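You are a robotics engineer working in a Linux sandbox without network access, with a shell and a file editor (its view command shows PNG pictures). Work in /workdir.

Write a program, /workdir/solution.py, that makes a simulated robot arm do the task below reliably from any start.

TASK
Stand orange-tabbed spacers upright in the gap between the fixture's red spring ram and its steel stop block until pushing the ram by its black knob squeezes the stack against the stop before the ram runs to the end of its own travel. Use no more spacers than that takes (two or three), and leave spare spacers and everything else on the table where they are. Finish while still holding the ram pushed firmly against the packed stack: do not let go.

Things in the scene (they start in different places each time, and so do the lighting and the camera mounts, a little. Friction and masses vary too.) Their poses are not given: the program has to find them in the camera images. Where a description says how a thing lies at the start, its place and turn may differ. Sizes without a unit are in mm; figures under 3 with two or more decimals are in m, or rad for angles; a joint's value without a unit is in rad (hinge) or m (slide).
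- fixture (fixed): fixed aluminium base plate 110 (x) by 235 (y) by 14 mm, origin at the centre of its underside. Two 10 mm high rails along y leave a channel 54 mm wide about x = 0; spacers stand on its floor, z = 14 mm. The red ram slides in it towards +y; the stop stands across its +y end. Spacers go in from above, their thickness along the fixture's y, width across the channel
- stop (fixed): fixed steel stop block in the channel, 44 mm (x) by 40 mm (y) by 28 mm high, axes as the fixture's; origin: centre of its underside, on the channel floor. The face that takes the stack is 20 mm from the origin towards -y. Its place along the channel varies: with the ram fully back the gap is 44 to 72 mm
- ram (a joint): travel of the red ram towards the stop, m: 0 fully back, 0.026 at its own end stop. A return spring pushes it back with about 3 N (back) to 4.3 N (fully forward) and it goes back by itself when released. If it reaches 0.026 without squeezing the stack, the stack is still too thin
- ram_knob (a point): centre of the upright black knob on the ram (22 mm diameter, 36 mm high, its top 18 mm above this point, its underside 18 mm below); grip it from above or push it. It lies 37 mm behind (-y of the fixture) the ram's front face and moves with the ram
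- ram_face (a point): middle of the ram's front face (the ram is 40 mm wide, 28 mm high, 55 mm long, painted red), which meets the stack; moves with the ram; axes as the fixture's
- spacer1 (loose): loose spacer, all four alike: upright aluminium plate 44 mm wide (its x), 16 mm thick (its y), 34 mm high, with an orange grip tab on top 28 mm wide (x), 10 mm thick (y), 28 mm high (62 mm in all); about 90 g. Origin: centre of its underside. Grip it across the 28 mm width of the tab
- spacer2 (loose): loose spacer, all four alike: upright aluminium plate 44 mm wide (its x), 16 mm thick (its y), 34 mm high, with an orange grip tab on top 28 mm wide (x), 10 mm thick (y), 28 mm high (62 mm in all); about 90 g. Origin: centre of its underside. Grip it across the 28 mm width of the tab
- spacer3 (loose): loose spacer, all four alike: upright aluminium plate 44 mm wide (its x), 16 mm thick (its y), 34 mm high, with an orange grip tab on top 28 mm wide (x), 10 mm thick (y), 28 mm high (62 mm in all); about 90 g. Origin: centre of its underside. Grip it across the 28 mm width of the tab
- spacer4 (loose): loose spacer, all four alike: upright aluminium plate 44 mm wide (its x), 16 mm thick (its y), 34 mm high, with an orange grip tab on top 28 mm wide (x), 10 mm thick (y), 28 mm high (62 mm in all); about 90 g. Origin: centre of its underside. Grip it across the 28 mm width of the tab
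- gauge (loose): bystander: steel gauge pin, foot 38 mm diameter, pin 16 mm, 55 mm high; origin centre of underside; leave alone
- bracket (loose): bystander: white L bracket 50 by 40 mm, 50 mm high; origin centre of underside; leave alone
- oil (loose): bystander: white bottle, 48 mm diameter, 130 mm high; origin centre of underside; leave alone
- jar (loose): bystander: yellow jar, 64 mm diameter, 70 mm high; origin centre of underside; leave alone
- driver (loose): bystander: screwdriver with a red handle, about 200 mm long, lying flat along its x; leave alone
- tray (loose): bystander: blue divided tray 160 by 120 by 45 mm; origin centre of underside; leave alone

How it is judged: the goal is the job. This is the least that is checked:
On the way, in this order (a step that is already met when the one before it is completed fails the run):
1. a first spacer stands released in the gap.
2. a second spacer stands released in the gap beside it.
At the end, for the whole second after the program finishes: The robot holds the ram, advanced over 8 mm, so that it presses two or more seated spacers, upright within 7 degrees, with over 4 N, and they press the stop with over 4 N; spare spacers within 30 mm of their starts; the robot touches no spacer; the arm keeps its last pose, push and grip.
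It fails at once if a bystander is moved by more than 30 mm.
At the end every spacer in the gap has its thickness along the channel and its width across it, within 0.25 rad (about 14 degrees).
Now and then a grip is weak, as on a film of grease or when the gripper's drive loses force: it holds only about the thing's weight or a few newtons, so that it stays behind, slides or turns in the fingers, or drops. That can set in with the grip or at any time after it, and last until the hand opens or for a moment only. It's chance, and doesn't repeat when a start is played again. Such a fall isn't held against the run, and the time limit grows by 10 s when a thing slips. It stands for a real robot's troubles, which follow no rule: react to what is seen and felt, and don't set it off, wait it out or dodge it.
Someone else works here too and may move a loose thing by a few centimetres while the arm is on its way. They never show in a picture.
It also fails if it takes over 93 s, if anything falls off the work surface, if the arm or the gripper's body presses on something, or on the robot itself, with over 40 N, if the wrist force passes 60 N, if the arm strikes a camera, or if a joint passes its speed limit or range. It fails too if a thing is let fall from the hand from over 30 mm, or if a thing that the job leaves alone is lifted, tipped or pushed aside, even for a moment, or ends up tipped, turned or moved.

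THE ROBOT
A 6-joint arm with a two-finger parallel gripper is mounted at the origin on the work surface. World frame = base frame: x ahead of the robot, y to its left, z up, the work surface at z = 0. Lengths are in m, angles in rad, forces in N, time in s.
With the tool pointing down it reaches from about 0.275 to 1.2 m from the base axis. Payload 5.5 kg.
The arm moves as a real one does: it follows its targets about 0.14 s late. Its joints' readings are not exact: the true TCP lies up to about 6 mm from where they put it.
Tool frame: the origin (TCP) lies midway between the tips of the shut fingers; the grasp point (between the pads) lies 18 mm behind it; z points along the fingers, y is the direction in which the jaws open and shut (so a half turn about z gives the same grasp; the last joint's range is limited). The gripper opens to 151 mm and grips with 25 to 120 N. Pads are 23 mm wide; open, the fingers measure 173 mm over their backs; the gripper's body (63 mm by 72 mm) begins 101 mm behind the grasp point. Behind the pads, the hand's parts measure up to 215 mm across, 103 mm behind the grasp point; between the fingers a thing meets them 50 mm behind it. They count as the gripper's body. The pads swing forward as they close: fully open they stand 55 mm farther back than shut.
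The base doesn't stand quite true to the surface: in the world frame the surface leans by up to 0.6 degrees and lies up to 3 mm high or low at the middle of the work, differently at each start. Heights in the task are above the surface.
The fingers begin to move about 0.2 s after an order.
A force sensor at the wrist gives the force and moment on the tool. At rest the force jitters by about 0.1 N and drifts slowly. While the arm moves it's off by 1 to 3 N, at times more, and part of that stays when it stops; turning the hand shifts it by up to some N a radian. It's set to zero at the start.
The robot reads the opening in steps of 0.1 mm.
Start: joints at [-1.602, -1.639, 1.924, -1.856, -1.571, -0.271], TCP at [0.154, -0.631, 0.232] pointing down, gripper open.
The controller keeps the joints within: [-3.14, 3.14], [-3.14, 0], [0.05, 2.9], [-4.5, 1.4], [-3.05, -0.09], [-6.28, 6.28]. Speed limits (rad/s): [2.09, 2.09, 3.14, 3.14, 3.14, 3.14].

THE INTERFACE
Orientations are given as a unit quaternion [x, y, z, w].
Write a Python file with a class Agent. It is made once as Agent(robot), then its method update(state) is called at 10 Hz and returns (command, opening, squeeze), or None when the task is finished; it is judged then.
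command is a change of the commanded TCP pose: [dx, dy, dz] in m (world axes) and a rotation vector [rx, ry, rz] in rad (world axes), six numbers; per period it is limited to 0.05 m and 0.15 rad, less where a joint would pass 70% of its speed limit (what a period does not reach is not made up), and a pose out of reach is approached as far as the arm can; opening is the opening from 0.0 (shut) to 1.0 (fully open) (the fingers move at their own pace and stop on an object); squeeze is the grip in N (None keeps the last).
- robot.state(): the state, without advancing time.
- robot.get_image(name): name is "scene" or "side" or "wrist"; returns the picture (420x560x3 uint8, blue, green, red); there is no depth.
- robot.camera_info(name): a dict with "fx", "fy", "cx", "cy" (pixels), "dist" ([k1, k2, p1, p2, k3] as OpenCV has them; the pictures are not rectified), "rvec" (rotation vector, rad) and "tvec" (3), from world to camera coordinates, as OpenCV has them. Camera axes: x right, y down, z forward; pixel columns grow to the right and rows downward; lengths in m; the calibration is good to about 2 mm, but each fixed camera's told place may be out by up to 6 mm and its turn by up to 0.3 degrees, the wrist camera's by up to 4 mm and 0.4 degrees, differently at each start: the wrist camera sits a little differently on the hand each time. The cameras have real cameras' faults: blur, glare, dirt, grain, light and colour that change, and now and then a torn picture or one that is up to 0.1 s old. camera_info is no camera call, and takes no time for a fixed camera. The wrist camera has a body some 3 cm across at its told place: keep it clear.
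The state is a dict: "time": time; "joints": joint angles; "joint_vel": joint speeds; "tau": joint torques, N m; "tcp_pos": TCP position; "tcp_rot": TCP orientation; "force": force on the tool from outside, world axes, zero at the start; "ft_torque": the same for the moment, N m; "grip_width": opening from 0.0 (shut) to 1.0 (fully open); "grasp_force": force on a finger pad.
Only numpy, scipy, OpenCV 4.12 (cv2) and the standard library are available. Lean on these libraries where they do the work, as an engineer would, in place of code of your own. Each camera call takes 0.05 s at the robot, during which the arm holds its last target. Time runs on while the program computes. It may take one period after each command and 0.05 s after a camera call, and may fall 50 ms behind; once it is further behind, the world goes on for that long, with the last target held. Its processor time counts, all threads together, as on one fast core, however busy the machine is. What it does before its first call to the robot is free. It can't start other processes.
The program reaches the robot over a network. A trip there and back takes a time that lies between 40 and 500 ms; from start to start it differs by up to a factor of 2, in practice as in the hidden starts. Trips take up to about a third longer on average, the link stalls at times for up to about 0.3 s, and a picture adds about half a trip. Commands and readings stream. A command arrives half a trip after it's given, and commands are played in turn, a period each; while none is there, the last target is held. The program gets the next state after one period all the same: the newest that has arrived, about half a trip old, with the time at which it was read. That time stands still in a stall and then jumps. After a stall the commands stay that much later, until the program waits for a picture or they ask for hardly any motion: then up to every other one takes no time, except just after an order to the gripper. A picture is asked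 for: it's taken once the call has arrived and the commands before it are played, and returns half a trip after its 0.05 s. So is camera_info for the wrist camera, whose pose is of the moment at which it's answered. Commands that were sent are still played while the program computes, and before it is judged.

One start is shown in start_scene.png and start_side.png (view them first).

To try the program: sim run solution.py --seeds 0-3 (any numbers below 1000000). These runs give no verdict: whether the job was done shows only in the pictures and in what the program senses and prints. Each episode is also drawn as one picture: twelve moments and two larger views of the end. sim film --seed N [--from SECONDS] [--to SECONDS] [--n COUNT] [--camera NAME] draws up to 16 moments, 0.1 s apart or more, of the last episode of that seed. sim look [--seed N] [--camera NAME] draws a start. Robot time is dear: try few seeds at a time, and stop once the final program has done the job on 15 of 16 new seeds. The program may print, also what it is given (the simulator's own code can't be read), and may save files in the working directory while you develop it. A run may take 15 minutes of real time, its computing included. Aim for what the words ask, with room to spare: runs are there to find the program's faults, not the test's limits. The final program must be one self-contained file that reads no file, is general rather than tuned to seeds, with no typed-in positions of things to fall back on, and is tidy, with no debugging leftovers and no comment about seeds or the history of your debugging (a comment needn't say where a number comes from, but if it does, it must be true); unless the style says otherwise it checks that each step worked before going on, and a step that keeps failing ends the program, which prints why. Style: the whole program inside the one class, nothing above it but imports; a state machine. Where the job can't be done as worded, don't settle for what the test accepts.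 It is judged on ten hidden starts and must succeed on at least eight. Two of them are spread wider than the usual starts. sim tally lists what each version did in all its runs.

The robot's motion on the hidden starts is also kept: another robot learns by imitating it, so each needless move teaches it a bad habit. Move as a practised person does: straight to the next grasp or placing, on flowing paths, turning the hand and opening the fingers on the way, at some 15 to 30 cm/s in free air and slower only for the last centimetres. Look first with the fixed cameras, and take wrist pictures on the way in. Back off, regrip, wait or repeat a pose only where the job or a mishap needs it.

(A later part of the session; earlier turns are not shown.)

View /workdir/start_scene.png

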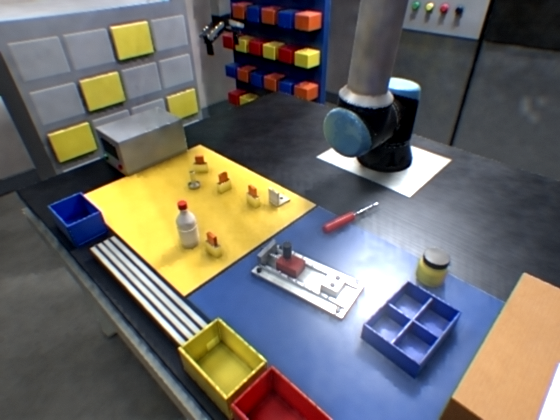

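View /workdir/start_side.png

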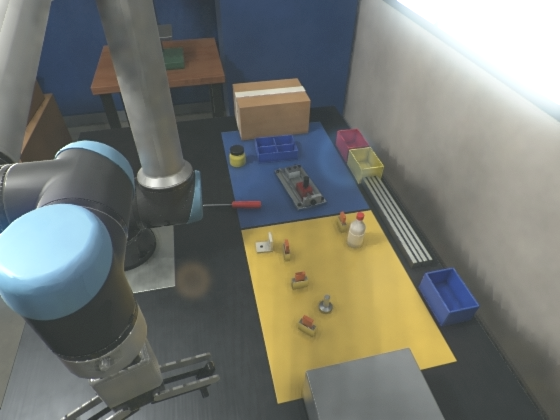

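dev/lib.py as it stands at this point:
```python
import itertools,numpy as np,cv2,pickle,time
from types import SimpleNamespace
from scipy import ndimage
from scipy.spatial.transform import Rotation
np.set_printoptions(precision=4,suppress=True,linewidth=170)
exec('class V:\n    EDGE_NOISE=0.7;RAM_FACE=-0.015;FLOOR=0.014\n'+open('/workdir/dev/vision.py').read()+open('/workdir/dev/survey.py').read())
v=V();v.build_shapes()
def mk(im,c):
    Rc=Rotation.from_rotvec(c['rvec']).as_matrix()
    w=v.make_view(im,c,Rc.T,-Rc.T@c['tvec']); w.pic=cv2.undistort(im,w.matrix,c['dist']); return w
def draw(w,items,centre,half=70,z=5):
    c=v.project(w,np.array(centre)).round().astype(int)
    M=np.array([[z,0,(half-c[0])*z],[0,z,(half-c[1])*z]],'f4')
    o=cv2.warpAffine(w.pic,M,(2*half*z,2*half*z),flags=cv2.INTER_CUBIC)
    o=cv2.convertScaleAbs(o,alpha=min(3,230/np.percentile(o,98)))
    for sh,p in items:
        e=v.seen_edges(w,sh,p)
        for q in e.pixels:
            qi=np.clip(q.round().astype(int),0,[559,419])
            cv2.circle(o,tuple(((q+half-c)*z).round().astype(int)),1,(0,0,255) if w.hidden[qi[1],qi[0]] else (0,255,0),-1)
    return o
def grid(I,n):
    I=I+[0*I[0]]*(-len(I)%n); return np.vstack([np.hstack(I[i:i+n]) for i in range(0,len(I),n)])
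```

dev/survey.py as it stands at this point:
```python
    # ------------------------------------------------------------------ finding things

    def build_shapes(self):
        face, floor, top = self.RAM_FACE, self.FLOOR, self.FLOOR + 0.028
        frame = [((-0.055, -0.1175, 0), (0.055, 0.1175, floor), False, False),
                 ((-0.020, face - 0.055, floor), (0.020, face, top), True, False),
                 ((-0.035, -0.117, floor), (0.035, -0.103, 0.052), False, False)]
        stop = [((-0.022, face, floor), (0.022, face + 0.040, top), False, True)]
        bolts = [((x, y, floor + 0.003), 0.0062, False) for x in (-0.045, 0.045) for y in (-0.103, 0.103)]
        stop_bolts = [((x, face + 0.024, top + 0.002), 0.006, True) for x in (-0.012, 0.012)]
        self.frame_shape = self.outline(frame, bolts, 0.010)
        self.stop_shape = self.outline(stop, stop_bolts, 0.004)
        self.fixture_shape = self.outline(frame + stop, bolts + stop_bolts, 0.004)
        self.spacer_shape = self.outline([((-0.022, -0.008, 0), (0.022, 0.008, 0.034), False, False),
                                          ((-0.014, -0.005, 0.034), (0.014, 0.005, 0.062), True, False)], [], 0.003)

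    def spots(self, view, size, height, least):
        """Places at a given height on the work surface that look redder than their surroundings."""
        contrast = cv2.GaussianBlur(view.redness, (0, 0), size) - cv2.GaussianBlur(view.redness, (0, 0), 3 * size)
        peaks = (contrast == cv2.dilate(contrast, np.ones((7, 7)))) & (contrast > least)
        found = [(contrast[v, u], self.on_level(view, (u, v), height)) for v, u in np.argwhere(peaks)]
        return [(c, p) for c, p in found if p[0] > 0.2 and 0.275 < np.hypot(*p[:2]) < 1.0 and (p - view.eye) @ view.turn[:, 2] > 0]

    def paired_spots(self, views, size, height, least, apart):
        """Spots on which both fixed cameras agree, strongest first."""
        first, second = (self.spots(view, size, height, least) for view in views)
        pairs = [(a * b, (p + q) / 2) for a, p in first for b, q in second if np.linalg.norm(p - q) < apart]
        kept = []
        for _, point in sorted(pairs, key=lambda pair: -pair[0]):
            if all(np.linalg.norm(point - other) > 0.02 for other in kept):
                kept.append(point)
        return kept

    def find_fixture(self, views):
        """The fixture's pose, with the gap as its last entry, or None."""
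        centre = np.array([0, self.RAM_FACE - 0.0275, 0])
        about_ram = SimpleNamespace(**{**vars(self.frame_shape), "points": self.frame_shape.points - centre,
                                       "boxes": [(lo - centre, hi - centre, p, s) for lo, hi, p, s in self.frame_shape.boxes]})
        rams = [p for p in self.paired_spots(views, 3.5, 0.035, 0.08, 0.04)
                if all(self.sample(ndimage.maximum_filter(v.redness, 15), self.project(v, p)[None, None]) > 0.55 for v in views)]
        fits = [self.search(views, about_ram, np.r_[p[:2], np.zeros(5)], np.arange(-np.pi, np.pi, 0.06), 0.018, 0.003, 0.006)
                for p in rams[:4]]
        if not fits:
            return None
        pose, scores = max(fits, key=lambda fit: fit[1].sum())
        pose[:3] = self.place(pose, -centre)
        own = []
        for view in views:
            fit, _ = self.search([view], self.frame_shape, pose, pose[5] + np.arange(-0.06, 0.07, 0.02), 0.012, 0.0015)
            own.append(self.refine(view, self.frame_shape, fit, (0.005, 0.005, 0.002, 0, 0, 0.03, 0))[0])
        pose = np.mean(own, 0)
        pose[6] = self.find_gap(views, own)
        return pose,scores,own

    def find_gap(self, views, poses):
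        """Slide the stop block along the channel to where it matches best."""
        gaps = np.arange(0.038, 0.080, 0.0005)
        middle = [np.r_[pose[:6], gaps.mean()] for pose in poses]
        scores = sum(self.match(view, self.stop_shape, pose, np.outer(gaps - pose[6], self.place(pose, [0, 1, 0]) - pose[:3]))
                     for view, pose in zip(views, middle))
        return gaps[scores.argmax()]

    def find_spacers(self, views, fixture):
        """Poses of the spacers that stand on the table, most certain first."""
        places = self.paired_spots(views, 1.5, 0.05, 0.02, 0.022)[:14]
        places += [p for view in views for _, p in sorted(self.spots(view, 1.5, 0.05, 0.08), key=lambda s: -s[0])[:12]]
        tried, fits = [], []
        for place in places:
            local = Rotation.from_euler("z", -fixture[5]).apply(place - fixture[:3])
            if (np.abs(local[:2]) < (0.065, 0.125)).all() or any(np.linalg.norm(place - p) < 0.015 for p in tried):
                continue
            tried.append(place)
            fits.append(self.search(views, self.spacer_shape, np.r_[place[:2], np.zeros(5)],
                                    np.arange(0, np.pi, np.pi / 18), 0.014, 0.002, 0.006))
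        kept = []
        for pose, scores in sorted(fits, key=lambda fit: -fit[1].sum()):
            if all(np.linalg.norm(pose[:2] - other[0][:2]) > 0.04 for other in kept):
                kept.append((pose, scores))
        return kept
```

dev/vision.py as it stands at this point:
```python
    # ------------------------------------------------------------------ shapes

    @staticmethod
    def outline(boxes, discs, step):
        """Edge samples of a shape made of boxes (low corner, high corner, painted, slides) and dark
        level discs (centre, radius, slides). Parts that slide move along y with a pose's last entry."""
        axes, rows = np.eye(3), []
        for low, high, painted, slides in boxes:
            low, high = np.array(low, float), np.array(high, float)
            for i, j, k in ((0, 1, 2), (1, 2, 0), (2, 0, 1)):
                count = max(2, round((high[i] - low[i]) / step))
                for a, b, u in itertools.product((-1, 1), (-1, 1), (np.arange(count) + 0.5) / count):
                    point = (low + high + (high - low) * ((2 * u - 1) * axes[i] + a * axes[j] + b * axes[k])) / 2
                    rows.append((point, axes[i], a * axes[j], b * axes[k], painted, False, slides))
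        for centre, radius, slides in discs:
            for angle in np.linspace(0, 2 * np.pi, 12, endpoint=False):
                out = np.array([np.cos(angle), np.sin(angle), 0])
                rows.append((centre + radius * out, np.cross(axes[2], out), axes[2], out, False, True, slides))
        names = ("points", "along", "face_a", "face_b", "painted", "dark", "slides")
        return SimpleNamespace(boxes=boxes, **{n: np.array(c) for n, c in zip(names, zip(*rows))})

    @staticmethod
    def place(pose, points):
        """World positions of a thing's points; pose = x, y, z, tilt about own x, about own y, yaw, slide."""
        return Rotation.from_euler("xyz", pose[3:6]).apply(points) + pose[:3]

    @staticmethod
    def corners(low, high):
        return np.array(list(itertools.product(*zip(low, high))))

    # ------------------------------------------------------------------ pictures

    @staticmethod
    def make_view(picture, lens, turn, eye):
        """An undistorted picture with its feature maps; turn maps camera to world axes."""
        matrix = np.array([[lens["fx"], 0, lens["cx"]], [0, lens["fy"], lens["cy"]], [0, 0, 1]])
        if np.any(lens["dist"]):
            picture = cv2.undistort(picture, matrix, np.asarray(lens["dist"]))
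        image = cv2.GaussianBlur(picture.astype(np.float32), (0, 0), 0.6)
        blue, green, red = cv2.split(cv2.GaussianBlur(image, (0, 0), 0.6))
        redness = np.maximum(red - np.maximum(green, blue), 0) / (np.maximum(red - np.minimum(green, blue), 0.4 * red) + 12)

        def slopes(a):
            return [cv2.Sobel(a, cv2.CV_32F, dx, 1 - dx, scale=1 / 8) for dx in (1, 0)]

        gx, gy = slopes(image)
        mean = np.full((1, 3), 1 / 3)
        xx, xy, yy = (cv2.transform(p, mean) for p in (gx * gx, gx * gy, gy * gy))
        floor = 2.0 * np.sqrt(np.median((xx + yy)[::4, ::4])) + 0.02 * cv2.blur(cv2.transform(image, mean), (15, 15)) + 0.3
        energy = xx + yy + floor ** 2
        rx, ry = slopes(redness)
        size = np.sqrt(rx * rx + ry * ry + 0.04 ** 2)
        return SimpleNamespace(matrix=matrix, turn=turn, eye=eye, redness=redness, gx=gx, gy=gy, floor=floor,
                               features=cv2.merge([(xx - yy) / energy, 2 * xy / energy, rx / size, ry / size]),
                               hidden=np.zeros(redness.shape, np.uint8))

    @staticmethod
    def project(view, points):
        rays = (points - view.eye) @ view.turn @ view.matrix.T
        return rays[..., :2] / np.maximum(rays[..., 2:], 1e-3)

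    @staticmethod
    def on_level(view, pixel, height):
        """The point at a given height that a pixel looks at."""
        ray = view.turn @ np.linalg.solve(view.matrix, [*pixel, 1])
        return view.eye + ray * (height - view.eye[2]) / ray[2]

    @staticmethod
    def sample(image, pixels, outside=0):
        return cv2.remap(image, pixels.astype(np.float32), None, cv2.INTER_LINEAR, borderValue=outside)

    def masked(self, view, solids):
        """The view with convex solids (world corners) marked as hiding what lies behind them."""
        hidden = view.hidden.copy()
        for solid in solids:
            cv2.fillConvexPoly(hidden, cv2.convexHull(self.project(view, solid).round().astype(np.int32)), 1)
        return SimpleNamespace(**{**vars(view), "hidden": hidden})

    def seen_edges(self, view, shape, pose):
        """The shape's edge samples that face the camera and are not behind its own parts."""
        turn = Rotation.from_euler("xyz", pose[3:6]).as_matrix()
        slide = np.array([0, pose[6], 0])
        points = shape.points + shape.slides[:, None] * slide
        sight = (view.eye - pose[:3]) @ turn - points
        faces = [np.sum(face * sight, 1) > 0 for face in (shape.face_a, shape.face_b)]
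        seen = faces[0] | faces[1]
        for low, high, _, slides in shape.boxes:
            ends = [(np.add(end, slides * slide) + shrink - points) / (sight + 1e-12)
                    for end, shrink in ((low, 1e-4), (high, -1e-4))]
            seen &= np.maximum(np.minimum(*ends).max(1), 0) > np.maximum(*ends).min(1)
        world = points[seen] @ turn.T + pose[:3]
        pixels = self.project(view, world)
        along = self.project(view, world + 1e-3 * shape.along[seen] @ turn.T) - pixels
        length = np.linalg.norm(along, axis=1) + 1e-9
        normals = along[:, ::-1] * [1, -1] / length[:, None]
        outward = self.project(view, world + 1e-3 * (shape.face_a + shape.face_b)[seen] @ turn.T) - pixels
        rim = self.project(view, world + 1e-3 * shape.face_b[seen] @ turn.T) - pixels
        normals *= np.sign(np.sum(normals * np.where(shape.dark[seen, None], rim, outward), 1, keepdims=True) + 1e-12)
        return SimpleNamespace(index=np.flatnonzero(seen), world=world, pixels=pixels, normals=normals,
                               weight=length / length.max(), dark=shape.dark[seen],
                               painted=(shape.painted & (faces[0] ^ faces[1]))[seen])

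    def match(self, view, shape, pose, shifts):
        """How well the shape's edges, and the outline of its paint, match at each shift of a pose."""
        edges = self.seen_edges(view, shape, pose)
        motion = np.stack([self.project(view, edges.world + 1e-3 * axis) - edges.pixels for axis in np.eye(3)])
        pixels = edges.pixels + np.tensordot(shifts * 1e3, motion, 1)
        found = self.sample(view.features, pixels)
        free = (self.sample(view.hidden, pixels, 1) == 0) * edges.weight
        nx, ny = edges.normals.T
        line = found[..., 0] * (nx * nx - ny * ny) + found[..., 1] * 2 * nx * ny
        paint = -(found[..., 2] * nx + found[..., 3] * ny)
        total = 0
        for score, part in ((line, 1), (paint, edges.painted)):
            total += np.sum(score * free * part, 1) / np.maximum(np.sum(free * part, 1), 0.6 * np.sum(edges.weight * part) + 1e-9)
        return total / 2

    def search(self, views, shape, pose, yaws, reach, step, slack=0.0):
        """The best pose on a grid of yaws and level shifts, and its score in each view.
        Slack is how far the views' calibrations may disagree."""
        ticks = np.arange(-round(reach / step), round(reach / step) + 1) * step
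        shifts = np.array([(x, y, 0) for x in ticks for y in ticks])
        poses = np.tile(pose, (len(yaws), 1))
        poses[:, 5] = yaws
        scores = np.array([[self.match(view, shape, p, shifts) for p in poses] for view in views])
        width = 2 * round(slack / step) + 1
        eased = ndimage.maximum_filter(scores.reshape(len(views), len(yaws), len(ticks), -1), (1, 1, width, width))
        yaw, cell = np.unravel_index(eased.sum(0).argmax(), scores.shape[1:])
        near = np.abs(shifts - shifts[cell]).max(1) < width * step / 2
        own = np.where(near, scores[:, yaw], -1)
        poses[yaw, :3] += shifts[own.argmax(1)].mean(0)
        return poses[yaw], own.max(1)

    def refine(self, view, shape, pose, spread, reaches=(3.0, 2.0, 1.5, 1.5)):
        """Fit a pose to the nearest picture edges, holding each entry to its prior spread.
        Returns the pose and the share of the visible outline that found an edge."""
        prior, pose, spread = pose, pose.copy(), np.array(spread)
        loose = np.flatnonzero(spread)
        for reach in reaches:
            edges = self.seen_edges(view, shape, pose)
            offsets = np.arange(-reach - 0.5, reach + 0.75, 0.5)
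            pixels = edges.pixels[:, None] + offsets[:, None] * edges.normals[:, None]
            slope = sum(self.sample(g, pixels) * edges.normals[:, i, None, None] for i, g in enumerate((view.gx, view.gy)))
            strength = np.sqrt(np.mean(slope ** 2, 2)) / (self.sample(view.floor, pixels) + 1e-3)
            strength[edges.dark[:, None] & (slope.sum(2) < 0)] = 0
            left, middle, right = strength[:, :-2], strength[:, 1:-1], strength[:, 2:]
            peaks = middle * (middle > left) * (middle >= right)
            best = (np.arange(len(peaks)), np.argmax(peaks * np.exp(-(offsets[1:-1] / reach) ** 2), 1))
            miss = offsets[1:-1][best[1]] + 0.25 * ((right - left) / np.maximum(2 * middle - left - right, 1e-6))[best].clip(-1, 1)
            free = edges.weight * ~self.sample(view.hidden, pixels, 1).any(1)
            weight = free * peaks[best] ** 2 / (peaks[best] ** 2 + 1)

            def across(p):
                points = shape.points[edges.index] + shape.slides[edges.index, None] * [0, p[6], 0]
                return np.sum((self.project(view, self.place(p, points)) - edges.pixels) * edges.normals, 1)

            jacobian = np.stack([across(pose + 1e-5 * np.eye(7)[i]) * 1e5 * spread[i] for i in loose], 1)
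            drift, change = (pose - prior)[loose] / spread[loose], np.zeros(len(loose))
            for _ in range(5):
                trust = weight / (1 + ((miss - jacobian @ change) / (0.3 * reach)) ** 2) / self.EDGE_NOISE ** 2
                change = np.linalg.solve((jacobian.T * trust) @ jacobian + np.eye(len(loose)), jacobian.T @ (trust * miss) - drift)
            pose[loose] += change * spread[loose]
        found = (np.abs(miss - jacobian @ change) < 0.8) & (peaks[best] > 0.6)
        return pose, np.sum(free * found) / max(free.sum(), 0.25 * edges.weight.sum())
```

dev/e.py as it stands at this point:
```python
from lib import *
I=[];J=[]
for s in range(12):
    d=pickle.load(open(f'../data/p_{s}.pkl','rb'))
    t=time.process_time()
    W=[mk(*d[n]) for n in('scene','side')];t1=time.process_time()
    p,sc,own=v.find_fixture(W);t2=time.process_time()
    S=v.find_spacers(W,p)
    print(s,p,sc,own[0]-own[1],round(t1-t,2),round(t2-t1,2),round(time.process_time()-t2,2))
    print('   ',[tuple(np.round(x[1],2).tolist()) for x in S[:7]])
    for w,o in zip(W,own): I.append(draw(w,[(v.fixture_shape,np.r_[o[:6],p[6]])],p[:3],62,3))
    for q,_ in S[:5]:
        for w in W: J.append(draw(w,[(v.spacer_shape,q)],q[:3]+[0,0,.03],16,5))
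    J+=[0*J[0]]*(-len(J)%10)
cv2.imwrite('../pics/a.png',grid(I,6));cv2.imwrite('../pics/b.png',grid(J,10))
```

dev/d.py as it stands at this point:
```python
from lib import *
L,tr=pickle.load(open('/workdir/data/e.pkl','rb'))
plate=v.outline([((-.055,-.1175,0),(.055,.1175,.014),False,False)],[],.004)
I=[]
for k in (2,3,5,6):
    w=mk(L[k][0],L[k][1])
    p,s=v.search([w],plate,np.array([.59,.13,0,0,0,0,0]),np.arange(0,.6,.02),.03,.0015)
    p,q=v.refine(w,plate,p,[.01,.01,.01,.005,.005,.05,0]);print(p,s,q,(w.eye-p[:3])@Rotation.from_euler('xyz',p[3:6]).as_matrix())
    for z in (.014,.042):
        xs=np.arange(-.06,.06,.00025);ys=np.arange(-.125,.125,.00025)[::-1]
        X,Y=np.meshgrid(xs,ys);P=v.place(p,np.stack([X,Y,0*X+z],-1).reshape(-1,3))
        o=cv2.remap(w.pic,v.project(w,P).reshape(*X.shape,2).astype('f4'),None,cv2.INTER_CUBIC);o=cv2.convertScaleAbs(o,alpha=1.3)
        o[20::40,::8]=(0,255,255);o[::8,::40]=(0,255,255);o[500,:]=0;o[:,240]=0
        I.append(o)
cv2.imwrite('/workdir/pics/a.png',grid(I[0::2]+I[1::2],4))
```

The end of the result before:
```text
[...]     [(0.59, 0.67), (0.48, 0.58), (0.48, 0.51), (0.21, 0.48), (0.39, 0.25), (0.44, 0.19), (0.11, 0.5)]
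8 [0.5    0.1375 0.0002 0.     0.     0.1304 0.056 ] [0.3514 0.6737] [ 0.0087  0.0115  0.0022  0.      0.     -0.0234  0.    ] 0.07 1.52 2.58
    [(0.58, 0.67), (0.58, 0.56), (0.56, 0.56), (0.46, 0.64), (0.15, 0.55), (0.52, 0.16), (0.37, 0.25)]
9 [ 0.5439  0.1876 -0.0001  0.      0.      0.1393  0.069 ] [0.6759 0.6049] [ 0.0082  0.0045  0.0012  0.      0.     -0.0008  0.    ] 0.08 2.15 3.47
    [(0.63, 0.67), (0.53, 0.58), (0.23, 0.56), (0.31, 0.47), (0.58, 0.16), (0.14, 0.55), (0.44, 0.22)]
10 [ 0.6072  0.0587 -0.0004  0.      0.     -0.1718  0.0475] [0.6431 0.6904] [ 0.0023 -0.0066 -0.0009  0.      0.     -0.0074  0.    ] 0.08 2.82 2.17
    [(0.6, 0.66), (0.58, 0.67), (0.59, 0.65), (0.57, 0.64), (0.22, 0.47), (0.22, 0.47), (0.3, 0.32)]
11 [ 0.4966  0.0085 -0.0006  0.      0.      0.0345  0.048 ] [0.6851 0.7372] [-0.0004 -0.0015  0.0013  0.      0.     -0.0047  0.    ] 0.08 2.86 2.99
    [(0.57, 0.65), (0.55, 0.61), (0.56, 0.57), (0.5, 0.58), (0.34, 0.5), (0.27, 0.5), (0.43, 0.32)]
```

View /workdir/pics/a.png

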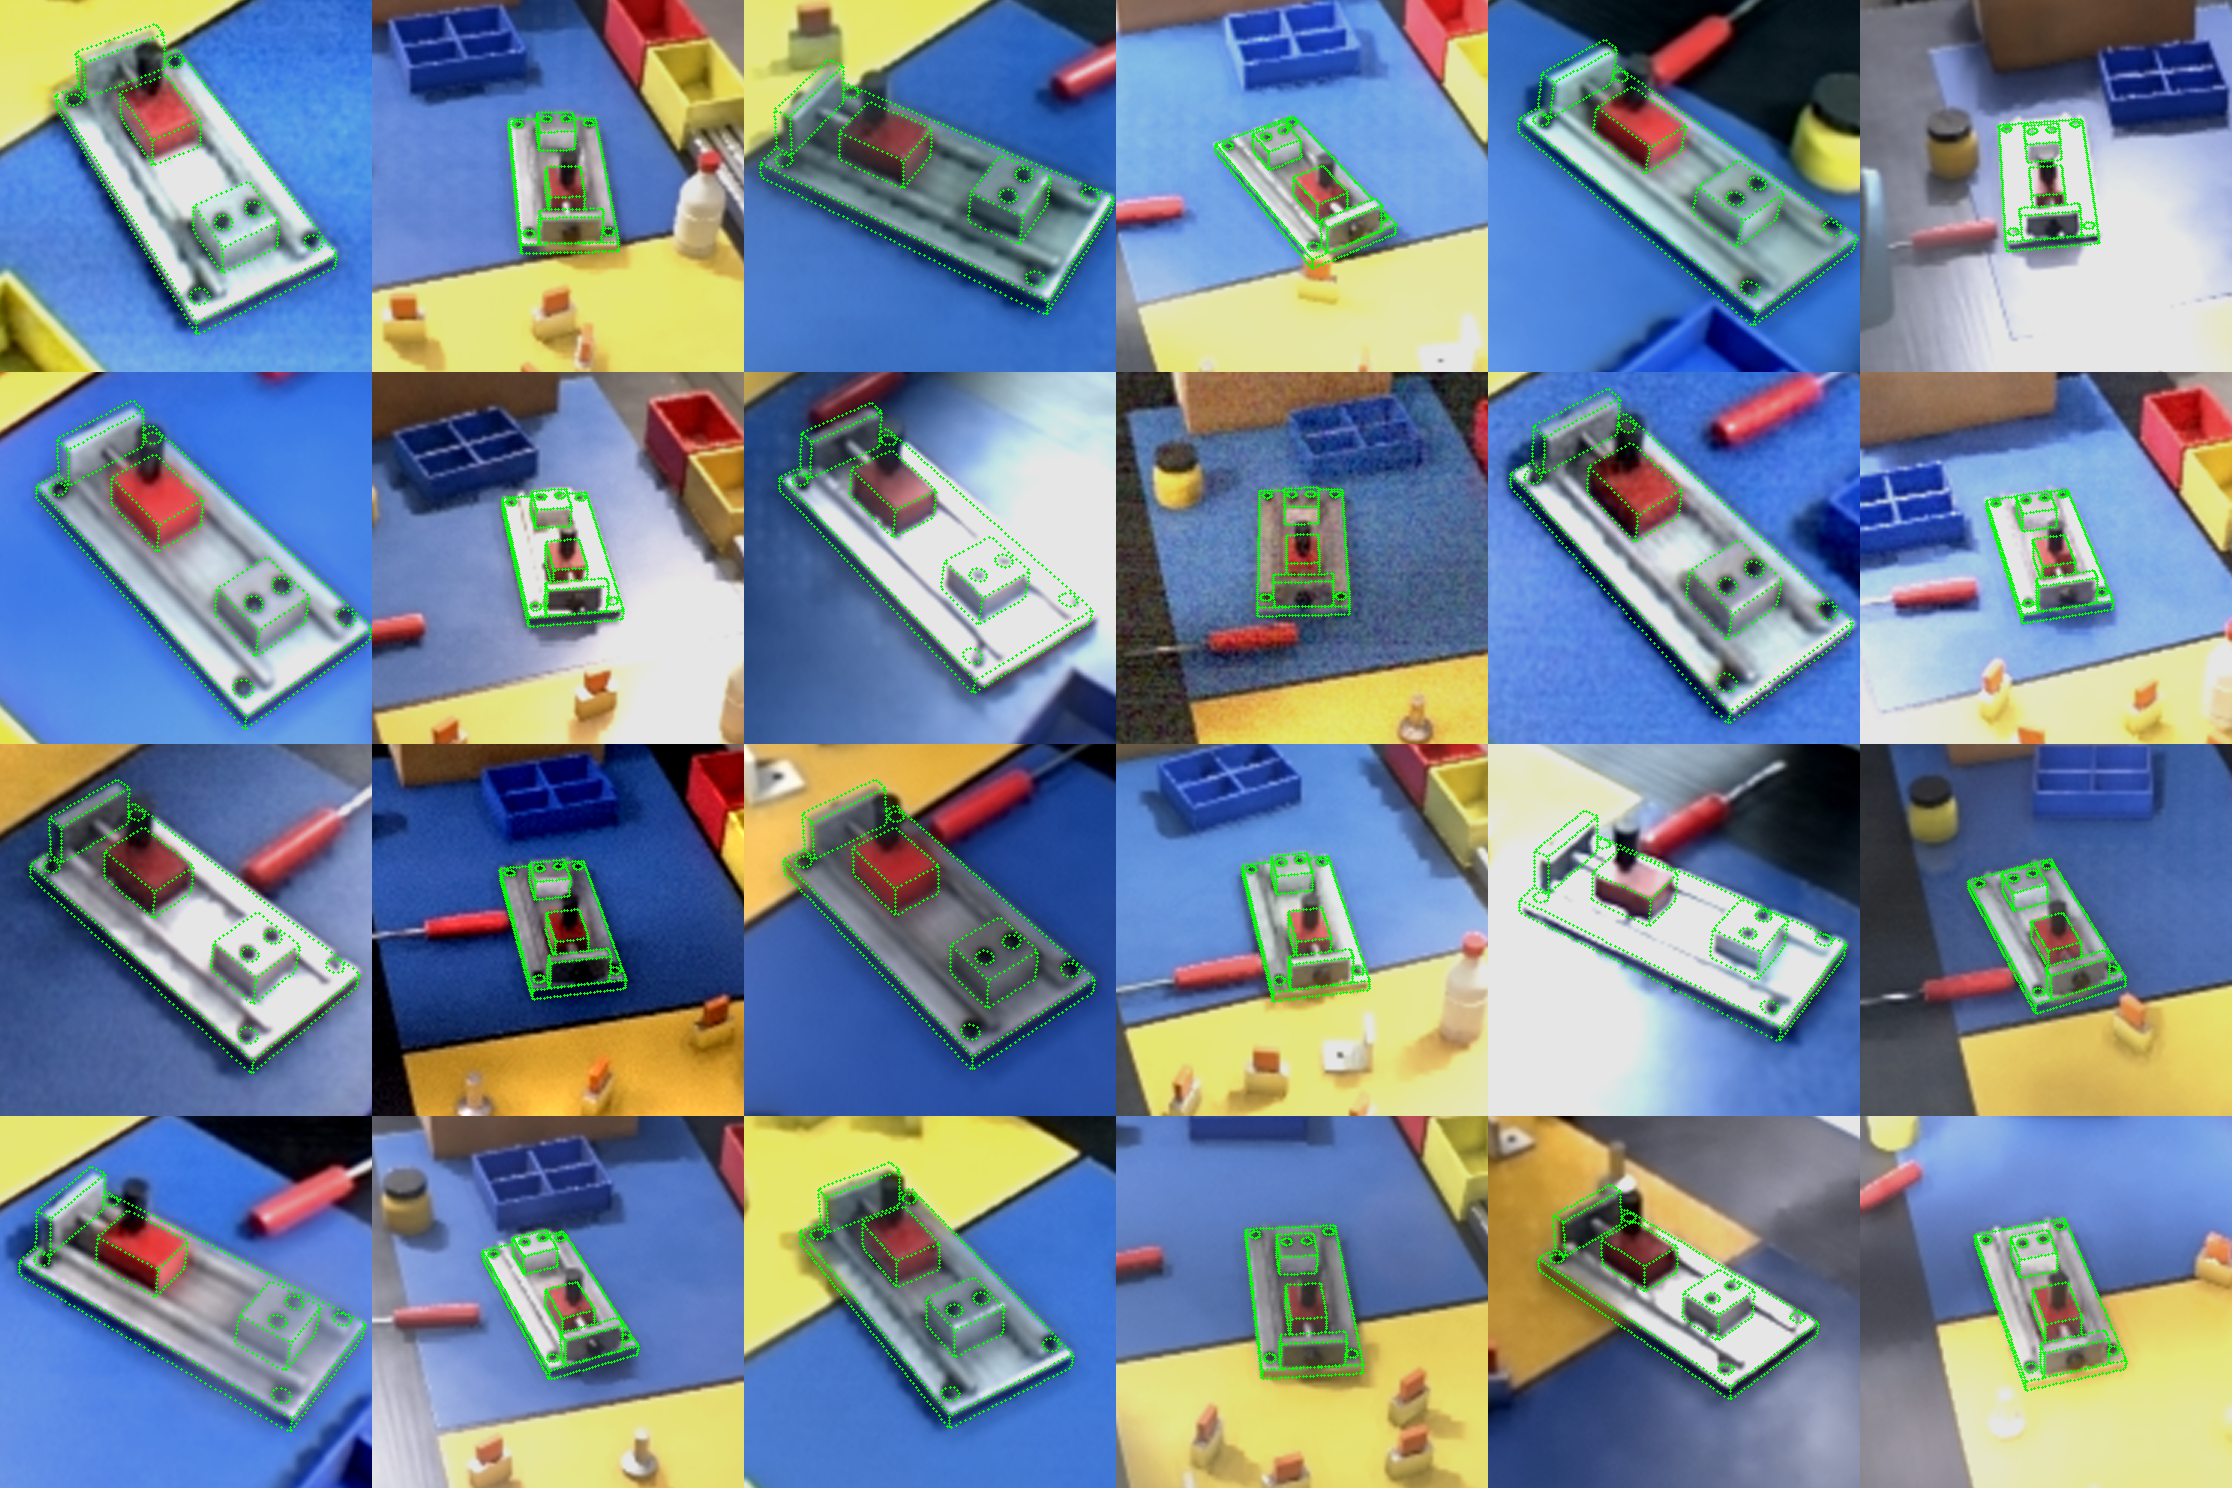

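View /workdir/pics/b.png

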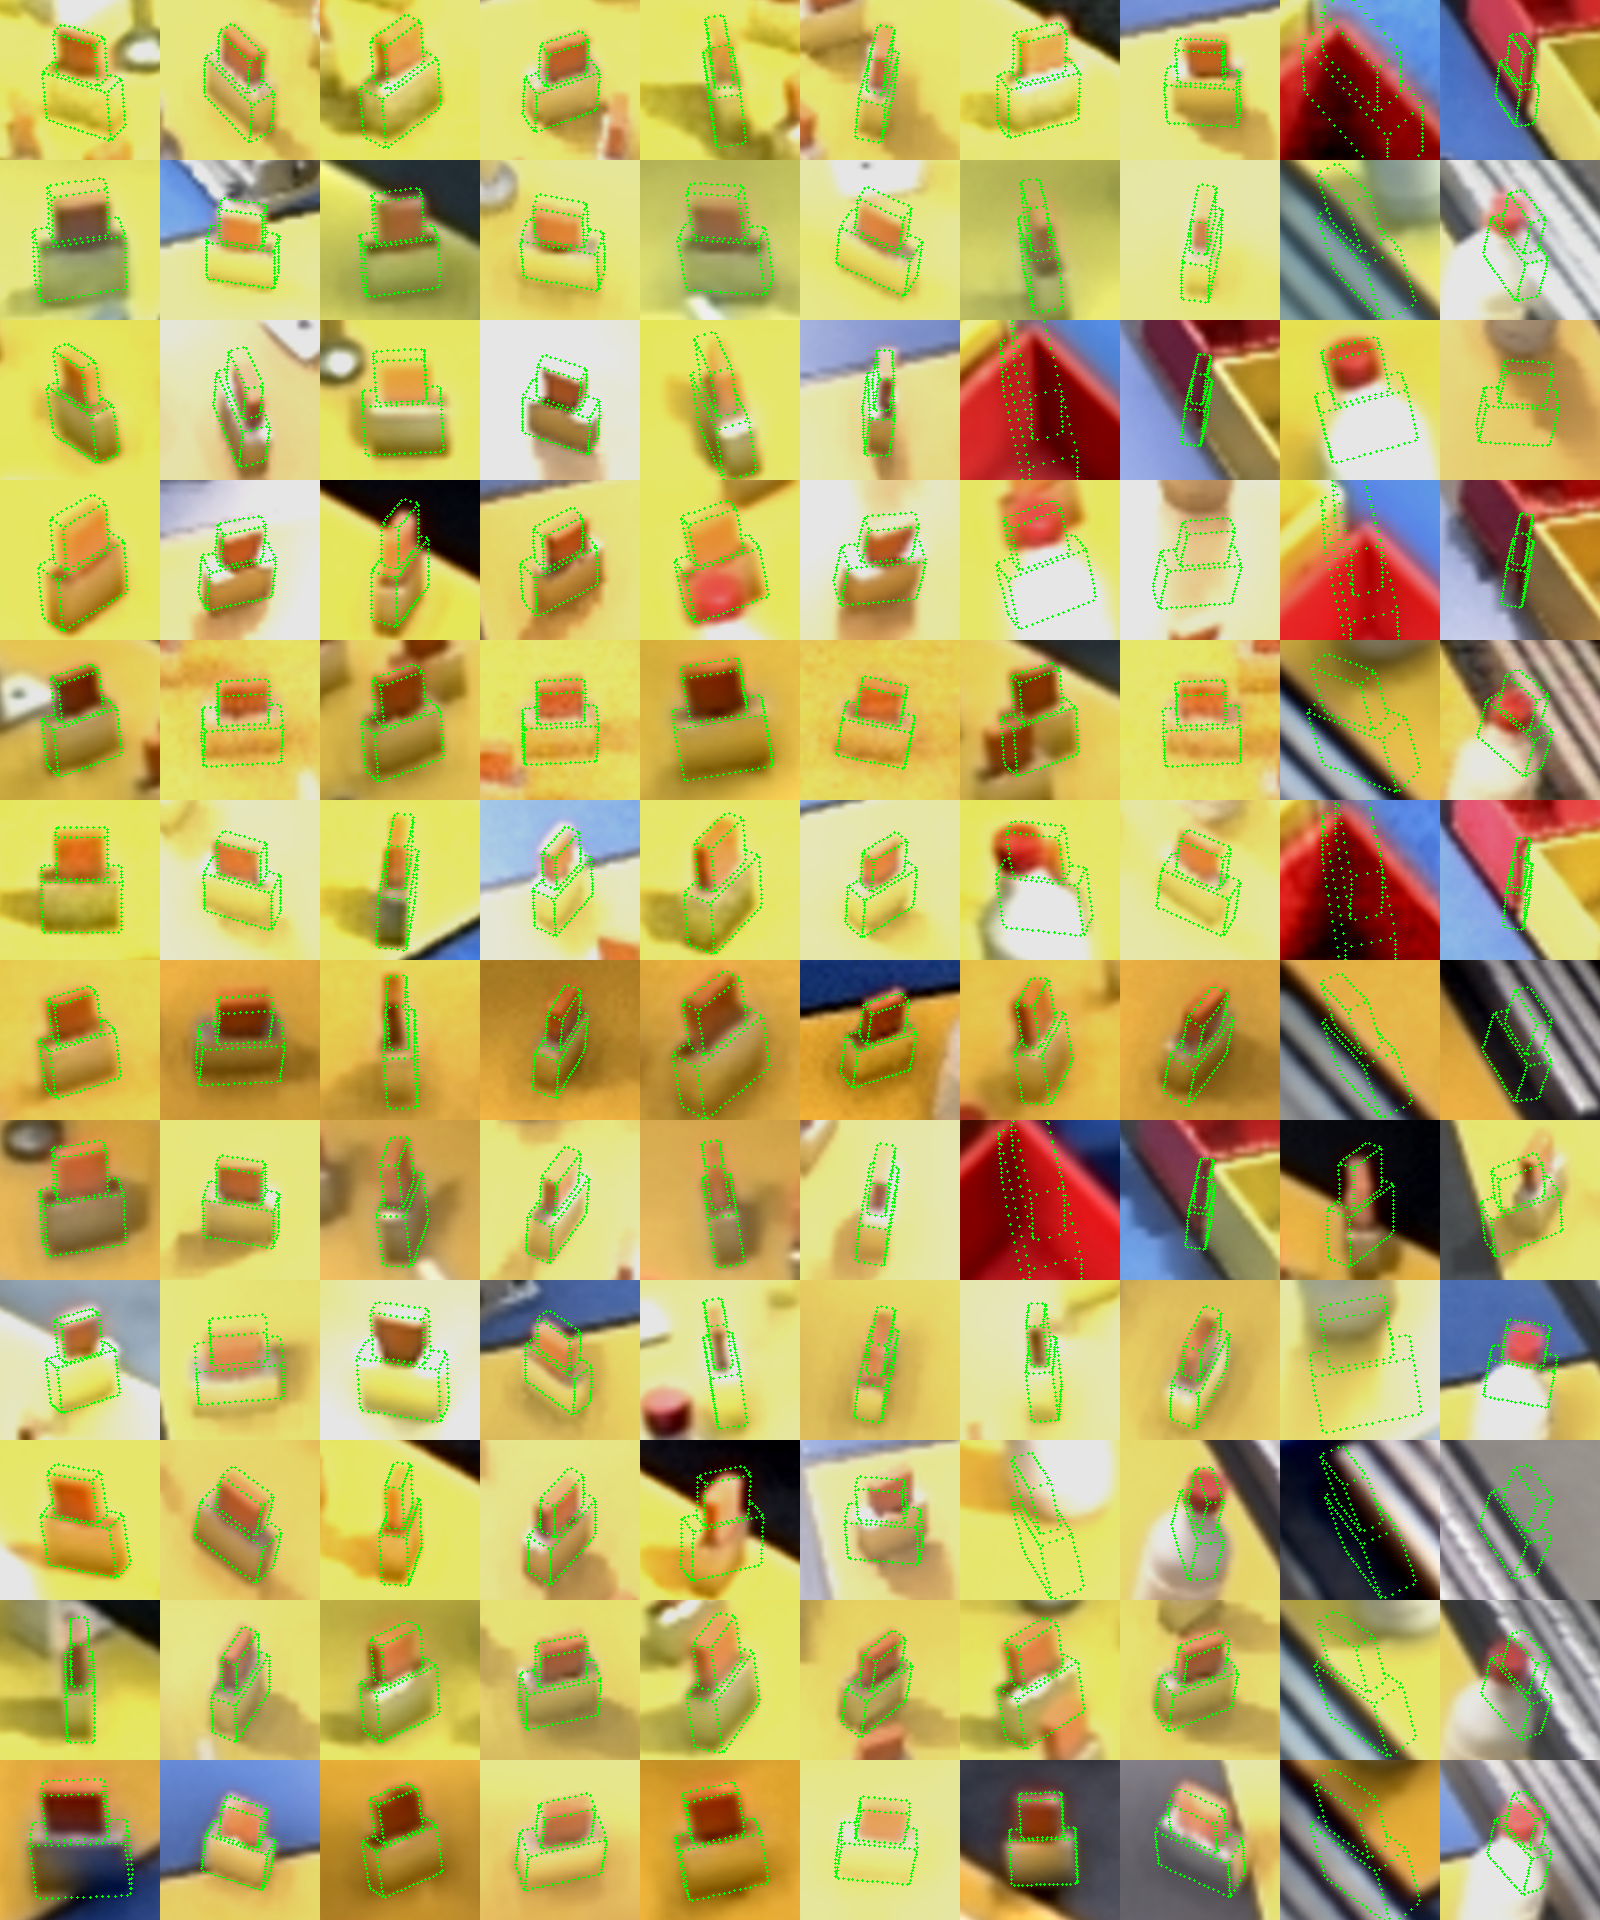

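```bash
cd /workdir/dev; python3 - <<'E'
s=open('survey.py').read()
a=s.index('    def spots(');b=s.index('    def find_gap(');c=s.index('    def find_spacers(')
s=s[:a]+'''    def spots(self, views, size, height, count, slack, red):
        """The places at a given height that in every view are redder than their surroundings,
        strongest first. Red says whether to keep the deep red ones or the orange ones."""
        cell = 0.004
        grid = np.stack([*np.meshgrid(np.arange(0.2, 1.0, cell), np.arange(-0.7, 0.7, cell))], -1)
        grid = np.dstack([grid, np.full(grid.shape[:2], height)])
        reach = np.ones((2 * round(slack / cell) + 1,) * 2)
        score, deepest = 1.0, []
        for view in views:
            pixels = self.project(view, grid)
            blur = size * view.matrix[0, 0] / np.linalg.norm(grid - view.eye, axis=2)[self.sample(view.hidden, pixels, 1) == 0].mean()
            near = cv2.GaussianBlur(view.redness, (0, 0), blur)
            contrast = (near - cv2.GaussianBlur(view.redness, (0, 0), 3 * blur)) * (view.hidden == 0)
            score = score * cv2.dilate(self.sample(contrast, pixels), reach).clip(0)
            deepest.append(cv2.dilate(self.sample(view.redness, pixels), np.ones((7, 7))))
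        deep = np.min(deepest, 0) > 0.6 if red else np.max(deepest, 0) < 0.8
        score = cv2.GaussianBlur(score, (0, 0), 1.0)
        peaks = (score == cv2.dilate(score, np.ones((9, 9)))) & (score > 0) & deep
        return grid[peaks][np.argsort(-score[peaks])[:count]]

    def find_fixture(self, views):
        """The fixture's pose with the gap as its last entry, or None. Shifts the views to agree on it."""
        centre = np.array([0, self.RAM_FACE - 0.0275, 0])
        about_ram = SimpleNamespace(**{**vars(self.frame_shape), "points": self.frame_shape.points - centre,
                                       "boxes": [(lo - centre, hi - centre, p, s) for lo, hi, p, s in self.frame_shape.boxes]})
        yaws = np.arange(-np.pi, np.pi, 0.08)
        pose, score = None, 0.3
        for ram in self.spots(views, 0.012, 0.035, 5, 0.008, True):
            if score > 0.45:
                break
            fit, scores = self.search(views, about_ram, np.r_[ram[:2], np.zeros(5)], yaws, 0.018, 0.003, 0.006)
            if scores.mean() > score:
                pose, score = fit, scores.mean()
        if pose is None:
            return None
        pose[:3] = self.place(pose, -centre)
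        own = []
        for view in views:
            fit, _ = self.search([view], self.frame_shape, pose, pose[5] + np.arange(-0.06, 0.07, 0.02), 0.012, 0.0015)
            own.append(self.refine(view, self.frame_shape, fit, (0.005, 0.005, 0, 0, 0, 0.03, 0))[0])
        pose = np.mean(own, 0)
        pose[6] = self.find_gap(views, own)
        for view, fit in zip(views, own):
            view.eye = view.eye + pose[:3] - fit[:3]
        return pose,score

'''+s[b:c]+'''    def find_spacers(self, views, fixture):
        """Poses of the spacers that stand on the table."""
        fits = []
        for place in self.spots(views, 0.005, 0.05, 16, 0.004, False):
            if np.any(np.abs(self.local(fixture, place)[:2]) > (0.065, 0.125)) and sum(s > 0.48 for s, _ in fits) < 4:
                pose, scores = self.search(views, self.spacer_shape, np.r_[place[:2], np.zeros(5)],
                                           np.arange(0, np.pi, np.pi / 15), 0.014, 0.002, 0.002)
                if all(score < scores.mean() for score, other in fits if self.apart(pose, other) < 0.04):
                    fits = [fit for fit in fits if self.apart(pose, fit[1]) >= 0.04] + [(scores.mean(), pose)]
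        return sorted(fits, key=lambda fit: -fit[0])

'''
open('survey.py','w').write(s)
s=open('vision.py').read()
s=s.replace('''    @staticmethod
    def corners''','''    @staticmethod
    def local(pose, points):
        """World points in a thing's own frame."""
        return Rotation.from_euler("xyz", pose[3:6]).apply(points - pose[:3], inverse=True)

    @staticmethod
    def apart(a, b):
        return np.hypot(*(a[:2] - b[:2]))

    @staticmethod
    def corners''')
open('vision.py','w').write(s)
E
cat > e.py <<'E'
from lib import *
cv2.setNumThreads(1)
for s in range(12):
    d=pickle.load(open(f'../data/p_{s}.pkl','rb'))
    t=time.process_time()
    W=[mk(*d[n]) for n in('scene','side')];t1=time.process_time()
    p,sc=v.find_fixture(W);t2=time.process_time()
    S=v.find_spacers(W,p)
    print(s,p,sc,round(t1-t,2),round(t2-t1,2),round(time.process_time()-t2,2))
    print('   ',[(round(float(x[0]),2),*np.round(x[1][:2],2).tolist()) for x in S[:6]], v.spots(W,.006,.123,2,.004,True)[:,:2].round(2).tolist())
L,tr=pickle.load(open('/workdir/data/e.pkl','rb'))
cv2.imwrite('../pics/a.png',np.vstack([cv2.resize(cv2.convertScaleAbs(L[k][0][205:275,240:370],alpha=2),None,fx=9,fy=9,interpolation=cv2.INTER_CUBIC) for k in (0,5)]))
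E
OMP_NUM_THREADS=1 python3 e.py
```

View /workdir/pics/a.png

```text
0 [ 0.6689  0.1195  0.      0.      0.     -0.2393  0.0675] 0.696045210782833 0.28 0.69 0.39
    [(0.6, 0.53, -0.2), (0.59, 0.59, -0.11), (0.53, 0.6, -0.17), (0.52, 0.43, -0.07)] [[0.78, -0.02], [0.86, 0.31]]
1 [0.5984 0.128  0.     0.     0.     0.2209 0.055 ] 0.5425993925102618 0.29 0.66 0.39
    [(0.63, 0.56, -0.04), (0.63, 0.62, -0.24), (0.6, 0.44, -0.22), (0.54, 0.56, -0.18)] [[0.8, -0.18], [0.87, 0.31]]
2 [ 0.4712  0.2686  0.      0.      0.     -0.1492  0.0475] 0.5700123841268847 0.19 0.57 1.42
    [(0.56, 0.71, -0.04), (0.54, 0.55, -0.26), (0.48, 0.51, -0.13), (0.46, 0.54, -0.41), (0.34, 0.84, -0.26), (0.32, 0.5, -0.2)] [[0.78, -0.1], [0.87, 0.32]]
3 [ 0.6436  0.1962  0.      0.      0.     -0.1502  0.0645] 0.682663524360439 0.06 0.65 1.39
    [(0.58, 0.6, -0.06), (0.55, 0.58, -0.36), (0.48, 0.43, -0.09), (0.44, 0.66, -0.28), (0.41, 0.84, -0.35), (0.3, 0.46, -0.24)] [[0.73, -0.14], [0.87, 0.31]]
4 [ 0.5434  0.2255  0.      0.      0.     -0.2104  0.059 ] 0.4739581926385936 0.08 0.6 0.43
    [(0.61, 0.49, -0.27), (0.6, 0.5, -0.17), (0.58, 0.71, -0.12), (0.55, 0.44, -0.21), (0.29, 0.48, 0.1)] [[0.78, -0.18], [0.87, 0.32]]
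5 [ 0.6287  0.2122  0.      0.      0.     -0.1026  0.0535] 0.6608384732564982 0.05 0.6 1.4
    [(0.64, 0.5, -0.12), (0.6, 0.49, -0.03), (0.58, 0.64, -0.1), (0.31, 0.93, 0.14), (0.31, 0.31, 0.5), (0.27, 0.92, 0.03)] [[0.72, -0.11], [0.87, 0.32]]
6 [ 0.5933  0.1758  0.      0.      0.     -0.0574  0.0615] 0.6100408803962883 0.05 0.65 0.33
    [(0.63, 0.52, -0.32), (0.56, 0.56, -0.12), (0.53, 0.62, -0.28), (0.52, 0.71, -0.05)] [[0.75, -0.12], [0.87, 0.32]]
7 [ 0.6045  0.1056  0.      0.      0.     -0.1381  0.067 ] 0.6739904807127131 0.04 0.57 0.32
    [(0.63, 0.49, -0.13), (0.52, 0.55, -0.22), (0.49, 0.57, -0.28), (0.48, 0.4, -0.13)] [[0.72, -0.11], [0.47, -0.06]]
Traceback (most recent call last):
  File "/workdir/dev/e.py", line 7, in <module>
    p,sc=v.find_fixture(W);t2=time.process_time()
    ^^^^
TypeError: cannot unpack non-iterable NoneType object
```

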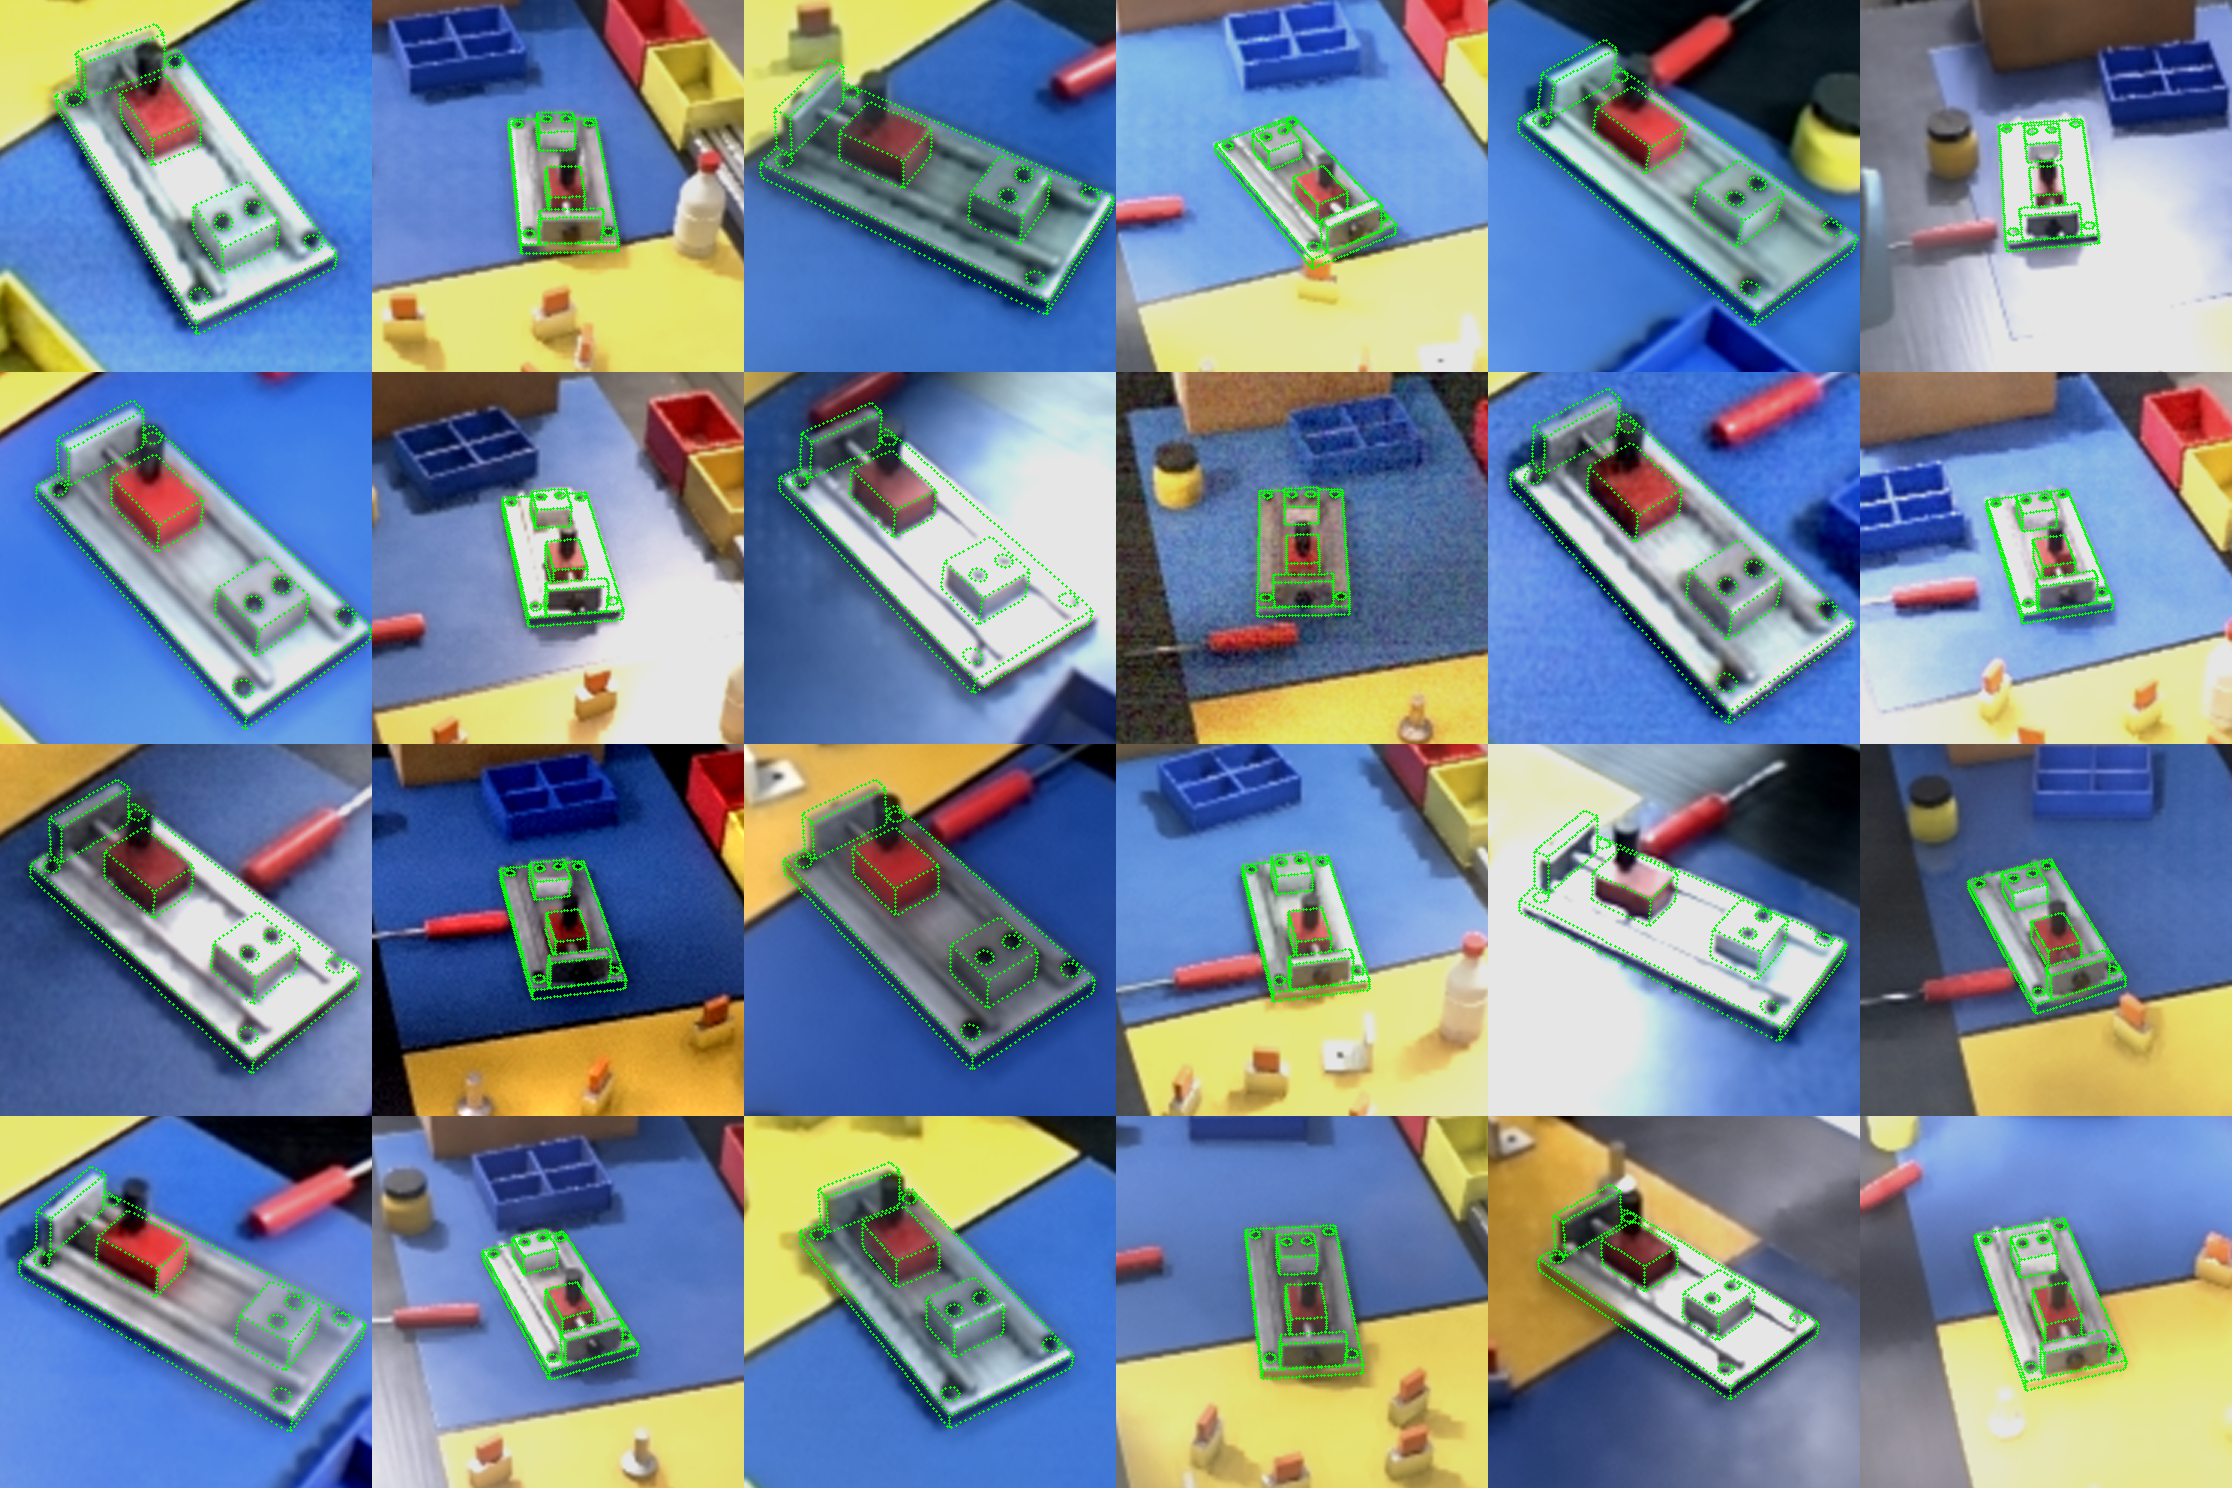

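```bash
cd /workdir/dev; cat > f.py <<'E'
from lib import *
d=pickle.load(open(f'../data/p_8.pkl','rb'))
W=[mk(*d[n]) for n in('scene','side')]
print(v.spots(W,.012,.035,6,.008,True))
o=v.search
def s(*a):
    r=o(*a);print(r);return r
v.search=s
v.find_fixture(W)
E
python3 f.py
```

```text
[[0.844 0.348 0.035]
 [0.84  0.288 0.035]
 [0.38  0.06  0.035]
 [0.9   0.3   0.035]]
(array([ 0.85  ,  0.342 ,  0.    ,  0.    ,  0.    , -3.0616,  0.    ]), array([0.274 , 0.2039]))
(array([ 0.849 ,  0.3045,  0.    ,  0.    ,  0.    , -3.0616,  0.    ]), array([0.3018, 0.1302]))
(array([0.3965, 0.0645, 0.    , 0.    , 0.    , 1.3384, 0.    ]), array([0.2254, 0.2021]))
(array([ 0.882 ,  0.306 ,  0.    ,  0.    ,  0.    , -3.1416,  0.    ]), array([0.2237, 0.037 ]))
```

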